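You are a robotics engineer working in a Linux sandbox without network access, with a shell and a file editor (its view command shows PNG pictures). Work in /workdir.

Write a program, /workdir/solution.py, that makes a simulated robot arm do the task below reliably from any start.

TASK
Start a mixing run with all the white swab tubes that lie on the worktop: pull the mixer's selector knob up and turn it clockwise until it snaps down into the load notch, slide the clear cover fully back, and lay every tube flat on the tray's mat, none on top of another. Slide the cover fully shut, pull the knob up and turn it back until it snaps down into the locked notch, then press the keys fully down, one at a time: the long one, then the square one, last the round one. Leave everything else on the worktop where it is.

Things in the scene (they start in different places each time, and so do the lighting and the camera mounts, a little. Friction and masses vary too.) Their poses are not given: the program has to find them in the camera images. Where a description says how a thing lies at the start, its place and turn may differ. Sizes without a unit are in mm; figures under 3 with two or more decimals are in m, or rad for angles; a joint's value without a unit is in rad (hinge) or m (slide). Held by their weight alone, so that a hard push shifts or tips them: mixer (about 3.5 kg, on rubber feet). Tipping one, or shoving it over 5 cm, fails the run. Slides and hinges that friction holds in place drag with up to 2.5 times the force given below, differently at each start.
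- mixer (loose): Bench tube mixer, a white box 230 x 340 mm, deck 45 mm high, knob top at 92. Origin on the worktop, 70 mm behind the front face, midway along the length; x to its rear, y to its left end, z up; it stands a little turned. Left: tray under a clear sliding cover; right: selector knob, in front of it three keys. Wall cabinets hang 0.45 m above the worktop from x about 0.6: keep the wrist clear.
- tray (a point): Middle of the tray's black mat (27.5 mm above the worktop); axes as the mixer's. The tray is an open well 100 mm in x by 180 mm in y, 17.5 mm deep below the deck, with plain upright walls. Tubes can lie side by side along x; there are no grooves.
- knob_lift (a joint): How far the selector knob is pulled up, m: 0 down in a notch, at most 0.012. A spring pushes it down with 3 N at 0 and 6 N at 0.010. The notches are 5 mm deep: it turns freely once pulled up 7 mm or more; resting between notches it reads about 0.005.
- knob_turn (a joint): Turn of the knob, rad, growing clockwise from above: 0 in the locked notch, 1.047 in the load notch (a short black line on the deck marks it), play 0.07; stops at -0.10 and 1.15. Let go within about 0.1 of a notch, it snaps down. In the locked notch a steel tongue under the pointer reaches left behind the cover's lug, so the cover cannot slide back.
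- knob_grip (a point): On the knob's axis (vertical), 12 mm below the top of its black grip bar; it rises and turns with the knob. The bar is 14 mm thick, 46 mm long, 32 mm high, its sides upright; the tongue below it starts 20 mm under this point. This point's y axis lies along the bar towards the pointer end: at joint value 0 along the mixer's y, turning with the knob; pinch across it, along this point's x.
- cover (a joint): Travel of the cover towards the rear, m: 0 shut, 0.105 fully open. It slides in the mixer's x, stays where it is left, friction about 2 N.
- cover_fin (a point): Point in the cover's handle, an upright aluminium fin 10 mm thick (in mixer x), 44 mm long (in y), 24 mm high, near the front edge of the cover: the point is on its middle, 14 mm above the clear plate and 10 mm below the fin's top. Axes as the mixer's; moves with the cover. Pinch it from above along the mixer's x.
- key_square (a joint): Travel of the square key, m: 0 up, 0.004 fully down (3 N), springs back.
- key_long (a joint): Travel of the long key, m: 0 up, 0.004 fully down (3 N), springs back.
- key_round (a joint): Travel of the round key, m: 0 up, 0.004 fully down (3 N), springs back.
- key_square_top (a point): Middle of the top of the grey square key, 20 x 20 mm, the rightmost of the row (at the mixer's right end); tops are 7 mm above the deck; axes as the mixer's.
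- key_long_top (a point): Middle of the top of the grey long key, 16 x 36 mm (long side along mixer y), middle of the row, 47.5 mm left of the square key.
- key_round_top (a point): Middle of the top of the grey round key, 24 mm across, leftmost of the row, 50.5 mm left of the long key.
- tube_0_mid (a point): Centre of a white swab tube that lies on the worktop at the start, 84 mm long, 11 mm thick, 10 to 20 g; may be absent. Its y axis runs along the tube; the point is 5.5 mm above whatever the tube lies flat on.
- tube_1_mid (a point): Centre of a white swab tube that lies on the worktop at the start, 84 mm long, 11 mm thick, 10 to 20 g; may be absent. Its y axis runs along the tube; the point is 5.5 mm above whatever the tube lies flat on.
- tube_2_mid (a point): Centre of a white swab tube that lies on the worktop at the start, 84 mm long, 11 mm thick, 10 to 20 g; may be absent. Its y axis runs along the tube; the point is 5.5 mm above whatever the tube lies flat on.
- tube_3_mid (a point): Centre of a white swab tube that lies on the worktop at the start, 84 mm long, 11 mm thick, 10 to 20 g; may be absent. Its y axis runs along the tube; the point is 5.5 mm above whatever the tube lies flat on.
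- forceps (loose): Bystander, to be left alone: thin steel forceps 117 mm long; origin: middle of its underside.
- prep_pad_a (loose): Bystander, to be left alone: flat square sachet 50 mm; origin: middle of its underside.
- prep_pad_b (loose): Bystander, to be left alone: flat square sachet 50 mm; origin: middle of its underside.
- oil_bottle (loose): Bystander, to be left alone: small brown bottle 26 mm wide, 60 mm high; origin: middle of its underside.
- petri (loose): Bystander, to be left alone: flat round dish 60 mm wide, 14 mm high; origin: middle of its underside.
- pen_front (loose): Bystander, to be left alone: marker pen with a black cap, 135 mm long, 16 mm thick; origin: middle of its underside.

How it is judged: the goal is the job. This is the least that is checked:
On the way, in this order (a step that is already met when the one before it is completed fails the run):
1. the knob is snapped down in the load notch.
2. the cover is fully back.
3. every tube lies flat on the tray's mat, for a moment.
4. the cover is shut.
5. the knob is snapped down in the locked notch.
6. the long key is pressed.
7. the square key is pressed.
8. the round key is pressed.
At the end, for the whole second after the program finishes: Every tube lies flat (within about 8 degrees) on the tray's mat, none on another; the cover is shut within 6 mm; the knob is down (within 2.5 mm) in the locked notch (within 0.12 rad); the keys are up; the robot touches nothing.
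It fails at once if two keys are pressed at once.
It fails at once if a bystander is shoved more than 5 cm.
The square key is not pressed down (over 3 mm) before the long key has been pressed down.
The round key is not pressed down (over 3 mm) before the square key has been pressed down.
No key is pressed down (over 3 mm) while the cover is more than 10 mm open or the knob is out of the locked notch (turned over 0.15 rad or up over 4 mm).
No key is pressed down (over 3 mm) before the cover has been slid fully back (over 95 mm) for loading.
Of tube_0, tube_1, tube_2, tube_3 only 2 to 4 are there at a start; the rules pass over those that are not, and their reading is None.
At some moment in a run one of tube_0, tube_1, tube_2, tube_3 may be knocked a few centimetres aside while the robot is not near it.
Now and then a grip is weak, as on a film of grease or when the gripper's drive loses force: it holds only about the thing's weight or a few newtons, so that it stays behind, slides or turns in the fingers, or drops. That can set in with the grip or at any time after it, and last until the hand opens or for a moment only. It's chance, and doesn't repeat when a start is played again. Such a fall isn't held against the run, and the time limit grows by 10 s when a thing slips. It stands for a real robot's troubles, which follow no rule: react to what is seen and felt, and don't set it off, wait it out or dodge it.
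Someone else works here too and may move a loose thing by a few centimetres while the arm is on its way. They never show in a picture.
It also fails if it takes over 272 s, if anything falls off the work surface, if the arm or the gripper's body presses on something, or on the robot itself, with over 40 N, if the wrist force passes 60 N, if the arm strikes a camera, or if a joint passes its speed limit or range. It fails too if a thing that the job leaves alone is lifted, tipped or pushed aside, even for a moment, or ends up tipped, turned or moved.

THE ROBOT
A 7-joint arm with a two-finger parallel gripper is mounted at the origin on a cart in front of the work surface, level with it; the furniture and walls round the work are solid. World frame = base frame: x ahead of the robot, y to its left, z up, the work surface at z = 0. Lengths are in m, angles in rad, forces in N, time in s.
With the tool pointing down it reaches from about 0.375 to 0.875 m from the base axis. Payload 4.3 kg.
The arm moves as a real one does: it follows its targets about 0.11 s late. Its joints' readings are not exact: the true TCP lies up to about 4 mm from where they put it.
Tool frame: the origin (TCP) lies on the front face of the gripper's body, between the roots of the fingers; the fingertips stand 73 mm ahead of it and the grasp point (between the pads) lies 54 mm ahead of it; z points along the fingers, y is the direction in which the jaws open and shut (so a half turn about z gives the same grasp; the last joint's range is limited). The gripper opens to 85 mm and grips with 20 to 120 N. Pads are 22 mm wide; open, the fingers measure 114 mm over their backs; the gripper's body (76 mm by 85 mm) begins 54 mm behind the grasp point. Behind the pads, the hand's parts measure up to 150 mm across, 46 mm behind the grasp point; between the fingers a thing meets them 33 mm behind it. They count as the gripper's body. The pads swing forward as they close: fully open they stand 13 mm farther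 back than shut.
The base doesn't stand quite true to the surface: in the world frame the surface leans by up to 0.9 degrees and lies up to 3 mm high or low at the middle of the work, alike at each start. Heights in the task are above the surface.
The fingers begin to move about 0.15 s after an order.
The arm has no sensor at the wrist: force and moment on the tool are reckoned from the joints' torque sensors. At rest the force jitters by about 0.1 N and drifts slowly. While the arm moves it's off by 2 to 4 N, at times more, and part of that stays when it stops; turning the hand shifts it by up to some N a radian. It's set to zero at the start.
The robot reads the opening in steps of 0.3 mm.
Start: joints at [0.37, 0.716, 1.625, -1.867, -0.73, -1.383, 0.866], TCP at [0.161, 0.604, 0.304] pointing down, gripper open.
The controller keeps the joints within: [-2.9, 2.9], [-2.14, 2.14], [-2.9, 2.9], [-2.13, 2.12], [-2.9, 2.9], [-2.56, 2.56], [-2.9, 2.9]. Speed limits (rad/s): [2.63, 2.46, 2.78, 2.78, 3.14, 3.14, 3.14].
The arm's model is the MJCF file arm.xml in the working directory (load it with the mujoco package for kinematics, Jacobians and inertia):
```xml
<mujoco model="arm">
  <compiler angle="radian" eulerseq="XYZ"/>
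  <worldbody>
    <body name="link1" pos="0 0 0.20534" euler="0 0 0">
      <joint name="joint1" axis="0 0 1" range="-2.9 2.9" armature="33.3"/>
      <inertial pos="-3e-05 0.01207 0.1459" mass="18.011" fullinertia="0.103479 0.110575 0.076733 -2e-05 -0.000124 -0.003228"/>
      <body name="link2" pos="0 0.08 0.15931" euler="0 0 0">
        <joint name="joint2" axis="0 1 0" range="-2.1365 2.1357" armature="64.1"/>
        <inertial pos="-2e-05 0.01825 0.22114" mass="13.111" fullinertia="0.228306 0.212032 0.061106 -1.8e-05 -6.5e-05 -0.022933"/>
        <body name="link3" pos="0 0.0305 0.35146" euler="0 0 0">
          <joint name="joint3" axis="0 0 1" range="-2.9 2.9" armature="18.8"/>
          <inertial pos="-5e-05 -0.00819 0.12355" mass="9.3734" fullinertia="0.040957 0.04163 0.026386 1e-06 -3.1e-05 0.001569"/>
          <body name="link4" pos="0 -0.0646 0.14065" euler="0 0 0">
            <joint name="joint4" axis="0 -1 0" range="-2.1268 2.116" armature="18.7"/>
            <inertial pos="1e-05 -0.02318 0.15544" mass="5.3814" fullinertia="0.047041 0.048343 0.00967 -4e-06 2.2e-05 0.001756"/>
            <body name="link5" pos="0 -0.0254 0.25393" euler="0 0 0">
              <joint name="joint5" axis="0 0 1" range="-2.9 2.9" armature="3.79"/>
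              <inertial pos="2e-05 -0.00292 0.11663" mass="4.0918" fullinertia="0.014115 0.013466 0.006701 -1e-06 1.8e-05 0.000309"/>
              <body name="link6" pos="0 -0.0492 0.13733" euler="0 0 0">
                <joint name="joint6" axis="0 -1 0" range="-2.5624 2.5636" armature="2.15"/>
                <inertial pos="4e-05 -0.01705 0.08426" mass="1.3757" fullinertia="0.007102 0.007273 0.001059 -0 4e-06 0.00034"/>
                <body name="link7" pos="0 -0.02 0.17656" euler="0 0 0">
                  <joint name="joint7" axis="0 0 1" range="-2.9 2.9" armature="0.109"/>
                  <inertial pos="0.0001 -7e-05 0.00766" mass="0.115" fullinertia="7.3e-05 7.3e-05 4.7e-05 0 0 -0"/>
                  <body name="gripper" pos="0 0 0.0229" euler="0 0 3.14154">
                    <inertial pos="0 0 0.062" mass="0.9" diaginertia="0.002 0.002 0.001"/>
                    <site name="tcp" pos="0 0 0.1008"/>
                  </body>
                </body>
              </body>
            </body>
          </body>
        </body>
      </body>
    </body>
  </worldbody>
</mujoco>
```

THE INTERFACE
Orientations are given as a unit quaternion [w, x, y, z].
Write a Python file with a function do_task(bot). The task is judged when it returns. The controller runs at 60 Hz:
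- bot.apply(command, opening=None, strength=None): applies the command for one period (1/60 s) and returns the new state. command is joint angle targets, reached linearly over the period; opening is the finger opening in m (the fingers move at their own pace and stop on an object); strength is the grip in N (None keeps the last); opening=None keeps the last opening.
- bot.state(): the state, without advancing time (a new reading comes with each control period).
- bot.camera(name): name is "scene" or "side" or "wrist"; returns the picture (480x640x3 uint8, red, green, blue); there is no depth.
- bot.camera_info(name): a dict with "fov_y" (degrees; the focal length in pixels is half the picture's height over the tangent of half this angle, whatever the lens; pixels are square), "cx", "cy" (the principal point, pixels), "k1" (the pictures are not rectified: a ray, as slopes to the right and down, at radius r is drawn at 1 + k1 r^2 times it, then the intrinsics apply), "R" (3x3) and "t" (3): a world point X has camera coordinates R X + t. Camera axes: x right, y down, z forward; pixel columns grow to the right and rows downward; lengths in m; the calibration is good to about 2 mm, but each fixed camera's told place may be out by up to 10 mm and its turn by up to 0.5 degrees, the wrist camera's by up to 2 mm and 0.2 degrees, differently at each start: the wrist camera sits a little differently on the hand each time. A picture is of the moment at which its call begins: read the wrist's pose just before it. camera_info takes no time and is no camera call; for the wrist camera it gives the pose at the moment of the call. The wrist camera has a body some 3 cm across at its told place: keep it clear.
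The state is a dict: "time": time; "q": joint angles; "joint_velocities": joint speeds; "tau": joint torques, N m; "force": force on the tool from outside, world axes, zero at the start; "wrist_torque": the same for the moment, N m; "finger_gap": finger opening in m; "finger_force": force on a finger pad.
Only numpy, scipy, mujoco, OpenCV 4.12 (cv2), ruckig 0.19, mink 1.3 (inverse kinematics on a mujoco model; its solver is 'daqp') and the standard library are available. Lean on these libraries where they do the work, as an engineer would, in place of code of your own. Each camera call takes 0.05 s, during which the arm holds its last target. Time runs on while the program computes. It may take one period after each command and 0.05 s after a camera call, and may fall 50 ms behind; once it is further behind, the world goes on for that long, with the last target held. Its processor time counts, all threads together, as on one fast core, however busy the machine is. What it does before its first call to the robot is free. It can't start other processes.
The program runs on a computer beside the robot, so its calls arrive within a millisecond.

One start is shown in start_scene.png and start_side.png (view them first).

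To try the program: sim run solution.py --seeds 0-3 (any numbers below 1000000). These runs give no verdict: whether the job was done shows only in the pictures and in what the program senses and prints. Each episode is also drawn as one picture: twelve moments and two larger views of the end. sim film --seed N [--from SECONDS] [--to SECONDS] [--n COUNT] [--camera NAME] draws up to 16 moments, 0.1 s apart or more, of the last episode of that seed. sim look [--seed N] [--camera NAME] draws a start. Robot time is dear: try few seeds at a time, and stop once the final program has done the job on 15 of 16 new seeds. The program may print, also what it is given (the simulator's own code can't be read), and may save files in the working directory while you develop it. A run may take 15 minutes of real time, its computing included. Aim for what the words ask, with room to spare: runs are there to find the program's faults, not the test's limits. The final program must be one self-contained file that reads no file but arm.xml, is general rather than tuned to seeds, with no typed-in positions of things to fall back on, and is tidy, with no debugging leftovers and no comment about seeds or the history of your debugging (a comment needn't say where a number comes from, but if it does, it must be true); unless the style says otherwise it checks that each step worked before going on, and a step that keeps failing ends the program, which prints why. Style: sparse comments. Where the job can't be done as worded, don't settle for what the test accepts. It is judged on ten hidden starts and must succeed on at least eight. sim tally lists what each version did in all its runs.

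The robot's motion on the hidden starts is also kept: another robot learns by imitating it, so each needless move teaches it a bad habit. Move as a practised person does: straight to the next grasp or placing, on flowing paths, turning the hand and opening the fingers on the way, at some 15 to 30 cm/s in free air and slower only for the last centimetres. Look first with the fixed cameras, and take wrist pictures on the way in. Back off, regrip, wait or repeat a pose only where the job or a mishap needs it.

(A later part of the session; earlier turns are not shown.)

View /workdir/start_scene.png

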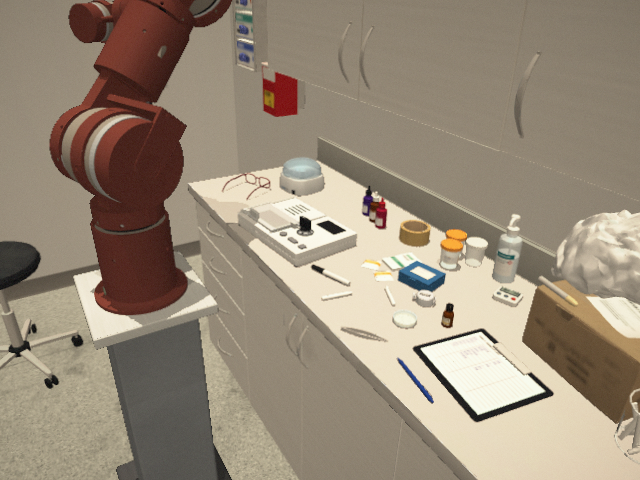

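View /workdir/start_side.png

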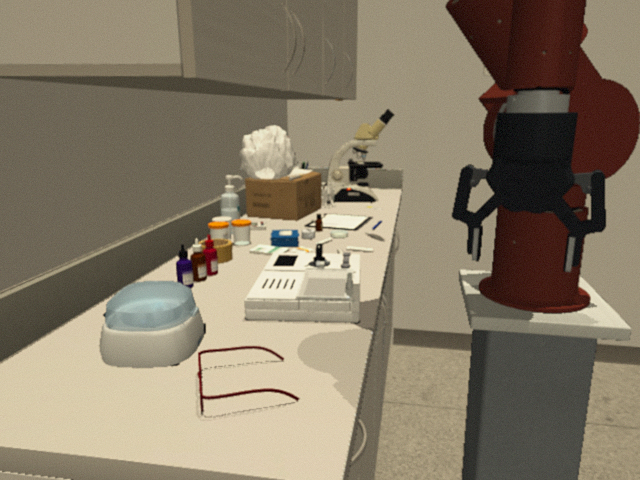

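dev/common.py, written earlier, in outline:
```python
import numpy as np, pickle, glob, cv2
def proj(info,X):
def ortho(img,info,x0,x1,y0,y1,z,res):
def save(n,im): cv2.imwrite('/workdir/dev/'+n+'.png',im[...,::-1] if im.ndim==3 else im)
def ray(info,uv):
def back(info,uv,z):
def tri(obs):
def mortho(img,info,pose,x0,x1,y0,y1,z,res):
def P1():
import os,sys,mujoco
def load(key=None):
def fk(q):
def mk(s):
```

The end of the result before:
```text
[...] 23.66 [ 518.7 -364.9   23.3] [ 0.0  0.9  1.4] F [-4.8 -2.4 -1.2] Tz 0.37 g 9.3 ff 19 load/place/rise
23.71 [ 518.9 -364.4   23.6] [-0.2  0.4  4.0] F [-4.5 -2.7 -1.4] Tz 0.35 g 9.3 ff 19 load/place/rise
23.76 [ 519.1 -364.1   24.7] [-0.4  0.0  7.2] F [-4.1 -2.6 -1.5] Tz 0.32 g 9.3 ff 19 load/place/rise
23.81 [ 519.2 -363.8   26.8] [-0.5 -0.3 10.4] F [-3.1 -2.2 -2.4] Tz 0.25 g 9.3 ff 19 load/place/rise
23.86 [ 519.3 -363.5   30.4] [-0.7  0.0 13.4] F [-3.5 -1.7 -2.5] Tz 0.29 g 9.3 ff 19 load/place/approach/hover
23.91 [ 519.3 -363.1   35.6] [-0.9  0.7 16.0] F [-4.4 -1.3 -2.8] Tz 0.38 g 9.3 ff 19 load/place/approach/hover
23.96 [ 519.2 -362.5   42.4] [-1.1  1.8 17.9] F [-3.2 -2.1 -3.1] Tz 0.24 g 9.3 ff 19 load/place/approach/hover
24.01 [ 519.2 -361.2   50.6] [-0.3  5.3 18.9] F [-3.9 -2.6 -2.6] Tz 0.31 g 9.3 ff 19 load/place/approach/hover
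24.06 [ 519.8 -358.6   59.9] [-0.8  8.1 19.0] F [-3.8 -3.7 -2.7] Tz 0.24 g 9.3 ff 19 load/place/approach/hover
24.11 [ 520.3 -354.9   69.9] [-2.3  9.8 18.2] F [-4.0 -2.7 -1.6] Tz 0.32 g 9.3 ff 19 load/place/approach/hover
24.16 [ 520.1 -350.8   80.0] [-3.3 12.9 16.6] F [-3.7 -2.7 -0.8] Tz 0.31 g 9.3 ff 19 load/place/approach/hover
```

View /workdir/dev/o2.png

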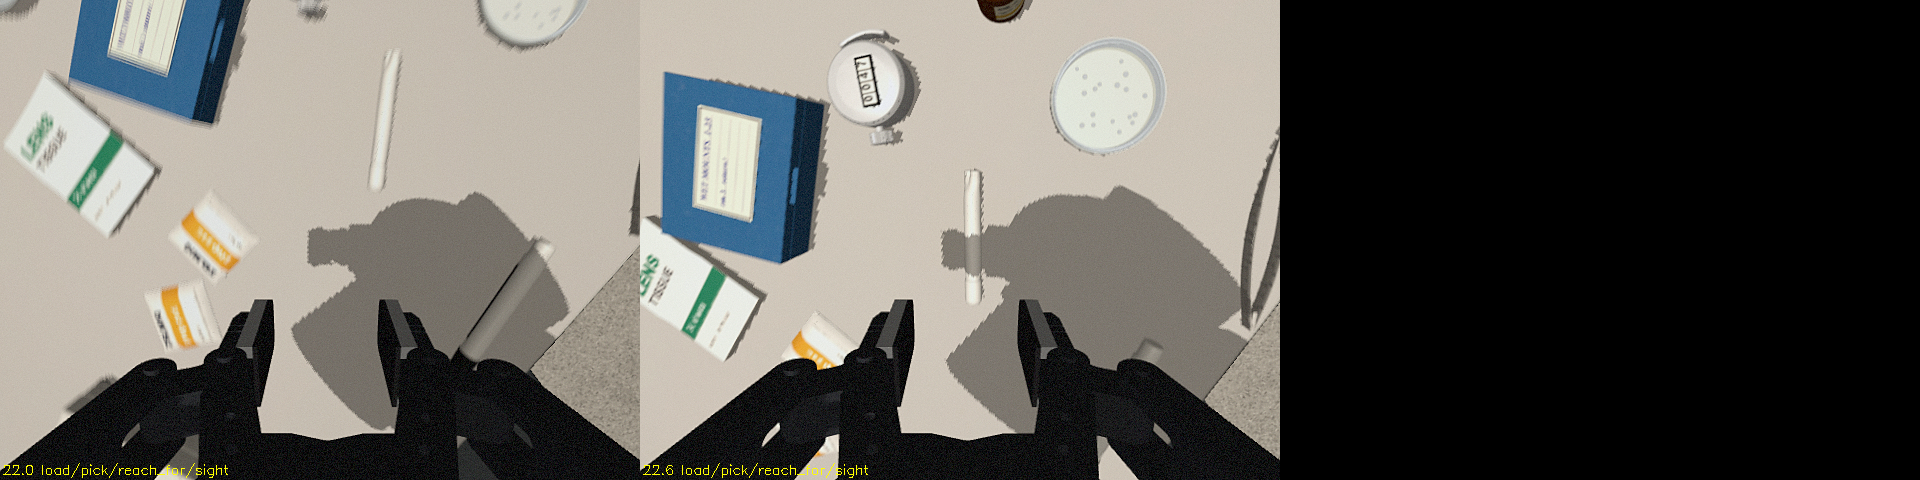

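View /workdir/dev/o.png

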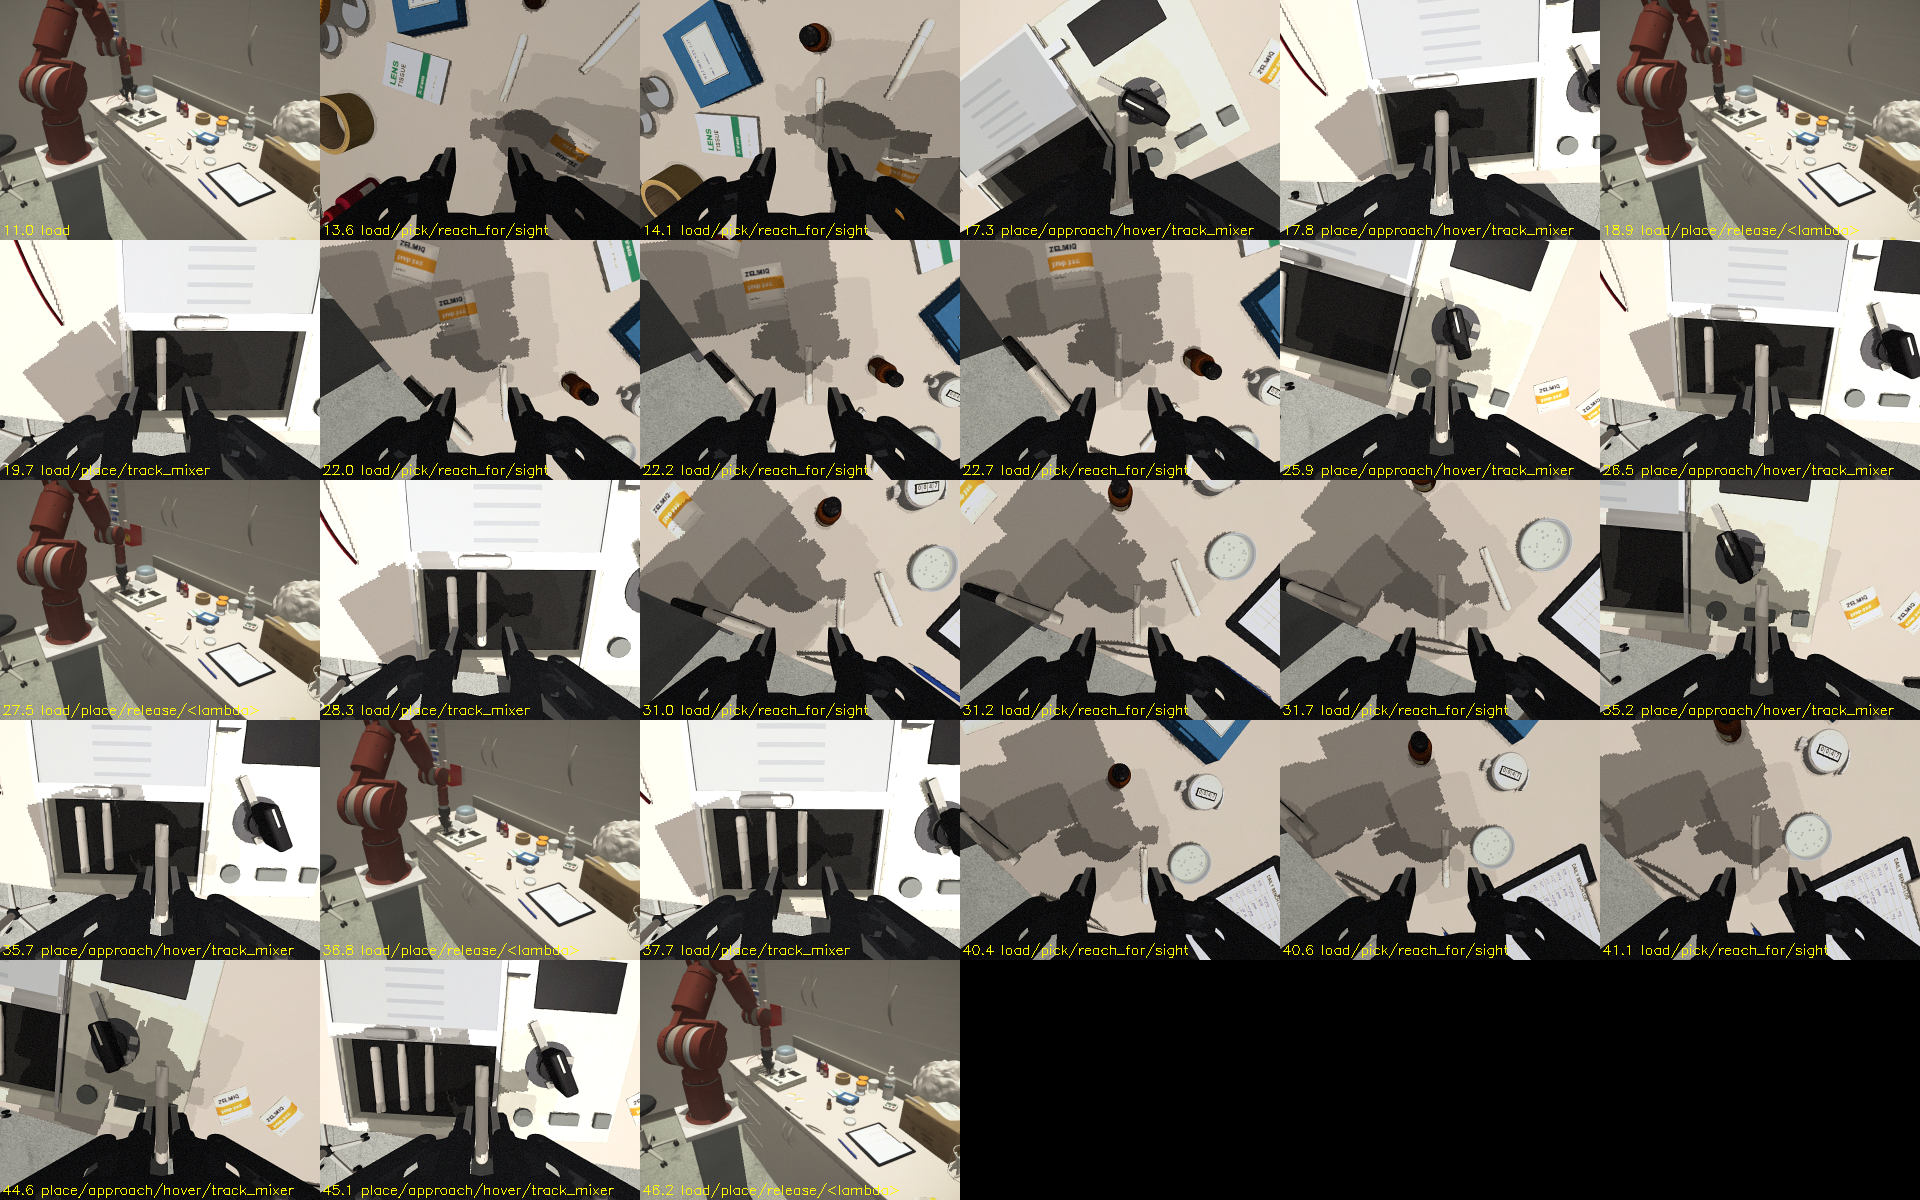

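```bash
cd /workdir/dev && cat jq.py; cat > je.py <<'EOF'
from common import *
L,S=load(sys.argv[1]);a,b,n=map(float,sys.argv[2:5]);np.set_printoptions(suppress=True,linewidth=220,floatmode='fixed',precision=1,sign=' ')
T=np.array([l[2]['time'] for l in L]);Q=np.array([l[0] for l in L]);P=np.array([l[2]['pose'] for l in L])
for q,o,s,w in [l for l in L if a<=l[2]['time']<=b][::int(n)]:
    t=s['time'];qd=np.array([np.interp(t-.11,T,Q[:,i]) for i in range(7)]);pd=np.array([np.interp(t-.11,T,P[:,i]) for i in range(3)])
    print('%.2f'%t,'act-pose',(fk(s['q'])[0]-pd)*1e3,'cmd-pose',(fk(q)[0]-s['pose'][:3])*1e3,'e',(qd-s['q'])[:6]*1e3,'v',np.array(s['joint_velocities'])[:6]*100)
print(np.round(s['q'],2).tolist())
EOF
python je.py 4775157 21.2 23.4 4; python je.py 4871453 50.7 52.4 5;python je.py 4871453 53.9 55.8 5
```

```text
from common import *
L,S=load(sys.argv[1]);a,b,n=map(float,sys.argv[2:5]);np.set_printoptions(suppress=True,linewidth=220,floatmode='fixed',precision=2,sign=' ')
for q,o,s,w in [l for l in L if a<=l[2]['time']<=b][::int(n)]:
    print('%.2f'%s['time'],np.array(s['q']),(q-s['q'])*1e2,'e',((fk(q)[0]-s['pose'][:3])*1e3).round(0),'cab %.0f'%(clearance(s['q'])*1e3),s['pose'][:4])
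21.21 act-pose [-1.2 -6.3 -0.6] cmd-pose [ 2.6  1.0  1.3] e [11.6 -5.9  5.2  4.9 -2.4  5.0] v [-92.5 -11.8  47.5  -0.2 -40.1  11.4]
21.27 act-pose [-0.3 -6.3 -0.5] cmd-pose [ 2.7  0.9  1.4] e [12.0 -6.1  4.5 -1.9 -2.1  4.1] v [-96.4 -14.7  53.6  -5.2 -42.2  17.9]
21.34 act-pose [-0.0 -6.3 -0.5] cmd-pose [ 2.8  0.9  1.5] e [12.4 -6.2  3.7 -2.8 -1.9  3.7] v [-101.0  -17.3   59.6  -10.7  -43.7   23.1]
21.41 act-pose [-0.5 -6.1 -0.5] cmd-pose [ 2.9  0.8  1.6] e [12.8 -5.8  3.0 -2.2 -1.7  3.8] v [-105.4  -18.3   65.2  -13.0  -45.5   23.9]
21.48 act-pose [-1.3 -5.9 -0.5] cmd-pose [ 3.0  0.7  1.8] e [13.0 -5.0  2.4 -1.2 -1.6  4.2] v [-109.5  -17.4   70.5  -12.4  -47.6   21.9]
21.54 act-pose [-1.9 -5.7 -0.3] cmd-pose [ 3.1  0.7  1.9] e [13.4 -4.2  1.8 -0.4 -1.4  4.8] v [-112.8  -15.3   75.1   -9.6  -50.3   18.7]
21.61 act-pose [-2.2 -5.6 -0.1] cmd-pose [ 3.2  0.6  2.0] e [13.9 -3.7  1.2 -0.2 -1.1  5.3] v [-115.1  -12.1   79.0   -6.2  -52.3   14.8]
21.68 act-pose [-2.2 -5.6 -0.0] cmd-pose [ 3.3  0.5  2.1] e [14.3 -3.6  0.7 -0.5 -1.0  5.8] v [-116.5   -8.6   82.5   -3.4  -53.9   10.9]
21.74 act-pose [-2.2 -5.7  0.0] cmd-pose [ 6.6 -0.9  3.8] e [14.7 -3.8  0.2 -1.0 -0.9  6.2] v [-116.7   -5.4   84.8    0.1  -55.0    7.0]
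21.81 act-pose [-2.4 -5.7 -0.1] cmd-pose [ 7.4 -0.9  3.7] e [15.0 -4.1 -0.3  0.5 -0.8  6.5] v [-115.8   -2.0   85.8    0.1  -55.3    3.6]
21.88 act-pose [-3.4 -5.2 -0.6] cmd-pose [ 5.7  0.4  2.1] e [14.9 -4.4 -0.5  6.7 -0.9  6.8] v [-112.7    0.2   85.6    2.5  -55.1    0.4]
21.94 act-pose [-3.7 -4.5 -0.6] cmd-pose [ 4.9  1.3  1.9] e [14.9 -1.8 -0.4  7.3 -1.3  6.4] v [-106.3    3.6   82.3    5.7  -52.6    0.0]
22.01 act-pose [-3.1 -3.9 -0.6] cmd-pose [ 4.7  1.7  2.0] e [14.9 -0.5 -0.4  6.8 -1.7  1.3] v [-95.1   6.4  75.1   7.9 -47.3   0.1]
22.12 act-pose [-3.7  0.8 -0.8] cmd-pose [ 5.0  0.6  1.6] e [ 1.4  0.3 10.2  8.0 -9.8 -1.6] v [-63.6   8.6  49.0   9.9 -29.8  -7.0]
22.19 act-pose [-3.6 -3.1 -1.2] cmd-pose [ 3.8 -0.2  0.2] e [14.0 -1.7  1.1  6.4 -4.3 -0.3] v [-49.5   9.7  36.3  10.8 -24.6  -5.8]
22.26 act-pose [-4.1 -4.3 -2.0] cmd-pose [ 2.6 -0.6 -0.7] e [13.2 -1.9  3.0  6.0 -4.9 -0.2] v [-38.1  11.2  26.8   9.3 -21.8  -2.7]
22.32 act-pose [-5.1 -5.3 -3.2] cmd-pose [ 1.6 -0.5 -1.1] e [11.7 -1.7  3.9  5.5 -3.8 -0.5] v [-31.0  13.1  22.7   6.9 -23.2  -1.3]
22.39 act-pose [-6.6 -5.4 -4.0] cmd-pose [ 1.2 -0.4 -1.2] e [10.0 -2.1  5.8  5.1 -3.2 -0.4] v [-27.7  16.2  23.6   6.1 -30.3  -1.5]
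22.46 act-pose [-7.7 -4.7 -4.3] cmd-pose [ 0.9  0.2 -0.9] e [ 8.2 -1.7  6.8  5.7 -2.4  0.0] v [-26.2  21.6  26.5   8.1 -40.2  -3.1]
22.52 act-pose [-8.2 -3.8 -4.2] cmd-pose [ 0.7  1.0 -0.1] e [ 6.9 -1.0  7.0  6.5 -1.7  0.6] v [-23.7  27.9  27.8  11.2 -48.6  -6.4]
22.64 act-pose [-8.3 -2.0 -3.8] cmd-pose [ 0.6  1.8  0.4] e [ 6.4 -2.7  5.8  5.8  0.4  1.5] v [-13.8  36.0  21.7  15.7 -54.1 -13.5]
22.71 act-pose [-8.4 -0.0 -1.4] cmd-pose [ 2.3  3.7  0.3] e [ 5.8  2.1  7.5  7.7 -9.2 -1.2] v [ -2.3  34.6  12.2  14.9 -43.8 -12.7]
22.77 act-pose [-8.1  0.0 -4.1] cmd-pose [ 0.2  0.0  0.0] e [ 9.0 -4.0  6.5  5.4 -3.7  0.7] v [  4.5  34.9   2.8  15.6 -39.8 -14.9]
22.84 act-pose [-8.9 -1.5 -4.8] cmd-pose [-0.2 -1.0 -0.0] e [10.5 -4.9  5.3  5.3 -3.2  1.0] v [  8.2  33.6  -1.4  15.8 -34.4 -14.7]
22.91 act-pose [-9.4 -3.1 -5.1] cmd-pose [-0.1 -0.2  0.2] e [10.4 -5.5  2.9  5.4 -2.9  1.1] v [ 10.6  31.8  -2.6  14.6 -31.4 -13.9]
22.98 act-pose [-9.7 -3.4 -5.1] cmd-pose [-0.0 -0.1  1.0] e [10.0 -5.6  3.7  4.8 -3.5  1.3] v [ 11.0  30.4  -1.3  13.2 -31.3 -14.7]
23.04 act-pose [-9.9 -2.7 -4.5] cmd-pose [-0.0 -0.0  1.6] e [ 9.3 -5.4  4.5  4.9 -3.6  1.5] v [ 10.9  28.6  -0.0  15.0 -29.8 -17.9]
23.11 act-pose [-9.3 -2.5 -3.3] cmd-pose [-0.0 -0.0  1.6] e [ 7.6 -5.0  4.9  4.7 -2.1  1.7] v [ 10.9  25.8  -0.0  17.1 -26.7 -16.9]
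23.18 act-pose [-7.4 -2.7 -2.2] cmd-pose [-0.0 -0.0  1.6] e [ 5.4 -4.7  5.1  2.5 -0.9  1.5] v [  9.5  22.0   0.1  16.2 -20.5 -11.8]
23.24 act-pose [-4.7 -2.6 -1.2] cmd-pose [ 0.0  0.0  0.0] e [ 3.1 -4.3  4.9 -0.0 -0.7  0.5] v [  6.0  17.1   1.3  11.6 -13.0  -5.6]
23.31 act-pose [-4.4 -2.6  0.6] cmd-pose [ 0.0 -0.0  0.0] e [ 5.0  0.3  4.7  3.0 -4.8 -3.8] v [-2.4 -2.7  0.4 -3.3 -0.0  0.1]
23.38 act-pose [ 0.1 -0.4 -3.7] cmd-pose [ 0.0 -0.0  0.0] e [-4.7 -9.9  2.9 -9.2  3.2  7.8] v [-3.6 -8.0  0.2 -8.0  0.1  4.6]
[-0.9, 0.79, 0.52, -1.79, -0.57, -0.71, 1.05]
50.70 act-pose [-0.1  0.0 -0.7] cmd-pose [-0.0 -0.0 -0.0] e [ 0.7 -1.5 -0.9 -0.5  0.2  0.4] v [ 0.0 -0.6 -0.5 -0.1 -0.5 -0.0]
50.78 act-pose [-0.1  0.1 -0.5] cmd-pose [-0.0 -0.0  0.8] e [ 0.5 -1.1 -0.7 -0.4  0.3  0.4] v [ 0.1 -0.7  0.0 -0.1 -0.0  0.1]
50.87 act-pose [ 0.1  0.2 -0.1] cmd-pose [-0.0 -0.0  0.9] e [ 0.3 -1.1 -0.6 -0.1  0.6 -0.7] v [ 0.3 -2.1 -0.2 -0.1  0.1 -0.2]
50.95 act-pose [ 0.5  0.2  0.3] cmd-pose [-0.0  0.0 -0.1] e [ 0.3 -1.4 -0.4  0.7  1.1 -3.7] v [ 0.2 -3.8 -0.4 -0.7  0.0 -1.9]
51.03 act-pose [ 0.3  0.1 -0.5] cmd-pose [-0.0 -0.0 -1.1] e [ 0.2 -1.0 -0.3  1.5  1.5 -4.0] v [ 0.5 -4.8 -0.1  0.0 -0.1 -3.9]
51.12 act-pose [ 0.3  0.1 -1.5] cmd-pose [-0.0 -0.0 -0.7] e [ 0.2 -0.7 -0.6  2.1  2.4 -4.8] v [ 0.5 -4.7 -0.1 -0.1 -0.2 -4.0]
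51.20 act-pose [ 0.2  0.1 -1.5] cmd-pose [-0.0  0.0 -0.0] e [ 0.1 -0.1 -0.5  2.6  2.8 -4.9] v [ 0.0 -3.7  0.0  0.0 -0.2 -3.5]
51.28 act-pose [ 0.0 -0.0 -0.6] cmd-pose [ 0.0  0.0  0.0] e [-0.0 -0.0 -0.5  3.2  3.3 -5.2] v [ 0.0 -1.7  0.0  0.2  0.1 -2.2]
51.37 act-pose [-0.1 -0.1 -0.3] cmd-pose [ 0.0  0.0  0.0] e [-0.1  0.5 -0.5  3.2  3.5 -4.3] v [ 0.1  0.0  0.2  0.1  0.4 -0.6]
51.45 act-pose [-0.4  0.1 -0.4] cmd-pose [ 0.0 -0.0  0.0] e [-0.6  0.4 -0.5  3.3  2.9 -3.9] v [ 0.2  0.0  0.0  0.0  3.9 -0.1]
51.53 act-pose [-1.0  0.5 -0.6] cmd-pose [ 0.0  0.0  0.0] e [-2.1  0.1 -0.2  3.4  2.6 -3.2] v [-0.0 -0.0 -0.4 -0.1  6.2 -0.1]
51.62 act-pose [-2.0  1.1 -0.9] cmd-pose [ 0.0  0.0  0.0] e [-4.5 -0.5  0.5  3.6  2.4 -2.1] v [-1.9 -0.2  0.0  0.0 10.1  0.0]
51.70 act-pose [-2.9  1.2 -1.2] cmd-pose [ 0.0 -0.0  0.0] e [-5.8 -0.8  1.0  4.0  2.0 -0.6] v [-4.6 -0.9  0.0  0.1 14.3  0.2]
51.78 act-pose [-3.8  0.8 -1.3] cmd-pose [ 0.0 -0.0  0.0] e [-6.3 -0.8  1.4  4.5  1.8  1.1] v [-5.7 -1.3 -0.1 -0.1 14.5  0.1]
51.87 act-pose [-4.5  0.1 -1.2] cmd-pose [ 0.0 -0.0  0.0] e [-6.3 -0.5  2.2  4.9  1.5  2.5] v [-4.3 -1.0  0.1 -0.2  8.9  0.1]
51.95 act-pose [-4.8 -0.6 -1.2] cmd-pose [-0.0  0.0 -0.0] e [-6.3 -0.4  3.0  5.1  1.7  3.3] v [-1.8 -0.5 -0.1 -0.1  2.4 -0.1]
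52.03 act-pose [-4.9 -0.9 -1.1] cmd-pose [-0.0  0.0 -0.0] e [-6.2 -0.4  3.4  5.1  1.7  3.5] v [ 0.2 -0.1  0.2  0.0  0.0 -0.1]
52.12 act-pose [-4.9 -1.0 -1.1] cmd-pose [-0.0 -0.0  0.2] e [-6.2 -0.4  3.5  5.2  1.7  3.6] v [-0.3  0.0 -0.0  0.1 -0.1  0.0]
52.20 act-pose [-4.4 -1.1 -0.9] cmd-pose [-0.0 -0.0  1.2] e [-5.6 -0.2  3.5  4.6  1.7  3.6] v [-1.6 -0.7 -0.1  1.7  0.1  0.1]
52.28 act-pose [-2.5 -1.1  0.2] cmd-pose [-0.0 -0.0  2.2] e [-4.0 -0.6  3.3  3.0  1.9  1.1] v [-2.1 -3.6  0.8  3.4  0.6 -0.0]
52.37 act-pose [ 0.1 -0.3  1.6] cmd-pose [-0.0 -0.0  1.2] e [-2.2 -0.6  2.3  1.3  1.1 -3.2] v [-1.9 -8.4  1.4  3.4  1.8 -7.4]
[0.37, 0.58, -0.02, -1.96, -0.07, -0.52, -0.62]
53.90 act-pose [-0.2 -0.0 -0.6] cmd-pose [-0.0 -0.0  0.2] e [-0.4 -1.4  0.2 -0.3  0.0  0.1] v [-0.1 -0.3 -0.0  0.1  0.0  0.0]
53.98 act-pose [-0.1 -0.0 -0.4] cmd-pose [-0.0 -0.0  0.8] e [-0.4 -0.9  0.2 -0.3  0.0  0.2] v [ 0.0 -1.0 -0.1  0.0  0.0 -0.2]
54.07 act-pose [ 0.0  0.0  0.1] cmd-pose [-0.0 -0.0 -0.2] e [-0.3 -1.5  0.2  0.5 -0.0 -2.2] v [-0.0 -2.3 -0.0 -0.9 -0.0 -0.0]
54.15 act-pose [ 0.0  0.0 -0.5] cmd-pose [-0.0 -0.0 -0.9] e [-0.2 -0.8  0.2  1.3 -0.2 -3.3] v [-0.2 -2.0  0.0 -0.8 -0.0 -0.1]
54.23 act-pose [ 0.1  0.1 -1.3] cmd-pose [-0.0 -0.0 -0.0] e [-0.2 -0.4  0.2  1.6 -0.4 -3.8] v [ 0.2 -1.8  0.1 -0.1 -0.0 -2.2]
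54.32 act-pose [-0.0  0.0 -1.0] cmd-pose [ 0.0  0.0  0.0] e [-0.1 -0.8  0.2  2.1 -0.4 -4.6] v [-0.2 -1.8 -0.1 -0.2 -0.1 -1.1]
54.40 act-pose [ 0.0  0.1 -0.6] cmd-pose [ 0.0  0.0  0.0] e [-0.1 -0.3  0.2  2.2 -0.3 -4.6] v [ 0.1 -0.5  0.1 -0.1 -0.1 -0.4]
54.48 act-pose [-0.1  0.2 -0.5] cmd-pose [ 0.0  0.0  0.0] e [-0.5 -0.2  0.2  2.2 -0.3 -4.5] v [-0.1 -0.0  0.0 -0.0  2.3  0.0]
54.57 act-pose [-0.3  0.5 -0.7] cmd-pose [ 0.0  0.0  0.0] e [-1.4 -0.4  0.3  2.4 -0.2 -4.3] v [-1.0  0.1  0.2  0.2  4.8  0.2]
54.65 act-pose [-0.7  0.8 -0.9] cmd-pose [ 0.0 -0.0  0.0] e [-2.1 -0.7  0.2  2.6 -0.1 -4.0] v [-2.6 -0.3  0.1  0.1  8.9  0.1]
54.73 act-pose [-1.3  0.8 -1.0] cmd-pose [ 0.0 -0.0  0.0] e [-2.4 -0.6  0.1  3.0 -0.5 -3.4] v [-4.6 -1.0  0.2 -0.1 12.3  0.0]
54.82 act-pose [-2.0  0.8 -1.1] cmd-pose [ 0.0 -0.0  0.0] e [-2.6 -0.5  0.2  3.6 -1.1 -2.6] v [-5.6 -1.1  1.0 -0.0 13.4 -0.0]
54.90 act-pose [-2.7  0.7 -1.2] cmd-pose [ 0.0 -0.0  0.0] e [-2.6 -0.3 -0.0  4.3 -1.2 -1.8] v [-6.4 -1.0  1.4 -0.0 13.5  0.0]
54.98 act-pose [-3.4  0.6 -1.4] cmd-pose [ 0.0 -0.0  0.0] e [-2.4 -0.2 -0.4  5.0 -1.2 -1.1] v [-6.1 -0.9  1.3  0.1 13.9  0.4]
55.07 act-pose [-3.7  0.5 -1.5] cmd-pose [ 0.0 -0.0  0.0] e [-2.4 -0.2 -0.4  5.7 -1.3 -1.4] v [-6.0 -0.7  1.2  0.0 13.7  1.5]
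55.15 act-pose [-4.1  0.5 -1.7] cmd-pose [ 0.0 -0.0  0.0] e [-2.4 -0.2 -0.5  6.5 -1.1 -1.8] v [-5.8 -0.7  1.1  0.0 12.3  0.4]
55.23 act-pose [-4.6  0.3 -1.9] cmd-pose [ 0.0 -0.0  0.0] e [-2.5 -0.2 -0.5  7.1 -0.9 -1.4] v [-4.6 -0.5  1.0  0.0  9.6 -0.0]
55.32 act-pose [-5.1  0.2 -2.0] cmd-pose [ 0.0 -0.0  0.0] e [-2.5 -0.2 -0.6  7.6 -0.7 -1.1] v [-3.6 -0.6  1.0 -0.1  6.1  0.1]
55.40 act-pose [-5.3  0.1 -2.1] cmd-pose [ 0.0 -0.0  0.0] e [-2.6 -0.2 -0.6  7.9 -0.3 -0.8] v [-2.2 -0.2  1.1 -0.0  2.3 -0.0]
55.48 act-pose [-5.5  0.1 -2.1] cmd-pose [ 0.0  0.0  0.0] e [-2.6 -0.3 -0.6  7.9 -0.2 -0.5] v [-1.0 -0.1  1.0  0.0 -0.1 -0.2]
55.57 act-pose [-5.6  0.2 -2.2] cmd-pose [-0.0  0.0  0.0] e [-2.8 -0.3 -0.5  7.9 -0.7 -0.3] v [-0.5  0.1  0.5 -0.2 -0.1 -0.1]
55.65 act-pose [-5.7  0.1 -2.2] cmd-pose [-0.0  0.0  0.0] e [-2.8 -0.4 -0.4  7.8 -1.1 -0.1] v [ 0.0 -0.1  0.2 -0.0  0.1  0.1]
55.73 act-pose [-5.6  0.1 -2.2] cmd-pose [-0.0 -0.0  0.4] e [-2.8 -0.3 -0.3  7.8 -1.1 -0.3] v [ 0.1 -0.0  0.1  0.1 -0.1 -0.0]
[0.33, 0.6, -0.04, -1.96, 0.07, -0.51, -1.53]
```

```bash
cd /workdir/dev && ls logs | grep -v 'pkl[12]' | tr '\n' ' '; ls *.py | tr '\n' ' '; cat > gate.py <<'EOF'
from common import *
from scipy.ndimage import gaussian_filter1d as gf
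import pickle
D=[]
for key in '4757494 4804404 4819787 4760730 4866846 4805386 4871453 4775157 4749319 4844018'.split():
    L,S=load(key)
    T=np.array([l[2]['time'] for l in L]);t=np.arange(T[0],T[-1],1/60)
    # command held between applies
    TT=np.c_[T-1/60,T].ravel();U=np.array([l[0] for l in L]);UU=np.stack([np.vstack([U[:1],U[:-1]]),U],1).reshape(-1,7)
    ip=lambda T,A:np.array([np.interp(t,T,a) for a in A.T]).T
    u=ip(TT,UU);q=ip(T,np.array([l[2]['q'] for l in L]));v=ip(T,np.array([l[2]['joint_velocities'] for l in L]));F=ip(T,np.array([l[2]['force'] for l in L]))
    w=[L[min(np.searchsorted(T,x),len(L)-1)][3] for x in t];p=np.array([fk(x)[0] for x in q])
    D.append(dict(key=key,t=t,u=u,q=q,v=v,F=F,w=w,p=p,pose=ip(T,np.array([l[2]['pose'] for l in L]))))
pickle.dump(D,open('servo.pkl','wb'))
EOF
python gate.py; cat > pl.py <<'EOF'
import pickle,numpy as np,sys,cv2
D={d['key']:d for d in pickle.load(open('servo.pkl','rb'))}
d=D[sys.argv[1]];a,b=map(float,sys.argv[2:4]);m=(d['t']>a)&(d['t']<b);t=d['t']
W=1800;im=np.full((7*170,W,3),255,np.uint8);X=((t[m]-a)/(b-a)*W)
def pl(r,y,c): cv2.polylines(im,[np.int32(np.c_[X,r*170+85-y])],False,c,1,cv2.LINE_AA)
for i in range(6):
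    e=np.interp(t-.1,t,d['u'][:,i])-d['q'][:,i]
    pl(i,0*X,(200,200,200));pl(i,0*X+50,(230,230,230));pl(i,0*X-50,(230,230,230));pl(i,e[m]*5000,(0,0,255));pl(i,np.clip(d['v'][m,i]*100,-84,84),(255,0,0))
pl(6,0*X-80,(200,200,200));pl(6,0*X-40,(200,200,200));pl(6,abs(d['v'][m,:6]).max(1)*100-80,(255,0,0));pl(6,abs(d['v'][m,6])*100-80,(0,150,0));pl(6,np.linalg.norm(d['F'][m],axis=1)*5-80,(0,0,255))
for s in range(int(a)+1,int(b)+1): x=int((s-a)/(b-a)*W);cv2.line(im,(x,0),(x,1190),(220,220,220));cv2.putText(im,str(s),(x,12),0,.4,(0,0,0))
cv2.imwrite('o.png',im)
EOF
python pl.py 4775157 11 30
```

View /workdir/dev/o.png

```text
1.pkl 4687590.pkl 4702155.pkl 4749319.pkl 4757494.pkl 4760730.pkl 4775157.pkl 4804404.pkl 4805386.pkl 4819787.pkl 4844018.pkl 4866846.pkl 4871453.pkl 4898421.pkl d1.pkl d3.pkl e1.pkl e3.pkl f1.pkl o4702155.pkl o4804404.pkl o4898421.pkl a.py b.py c.py cl.py common.py d.py d1.py d2.py dk.py drop.py e.py e1.py e2.py e3.py e4.py e5.py e6.py e7.py e8.py e9.py ed.py err.py f.py g.py gal.py gal2.py h.py ho.py ho2.py hv.py i.py id.py id2.py id3.py j.py je.py jq.py k.py kt.py l.py lo.py lz.py m.py mf.py mp.py mv.py n.py nl.py ob.py p0.py p1.py pg.py rec.py run.py sheet.py sp.py t.py te.py th.py touch.py tr.py tt.py ty.py v0.py v1.py wk.py wv.py
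```

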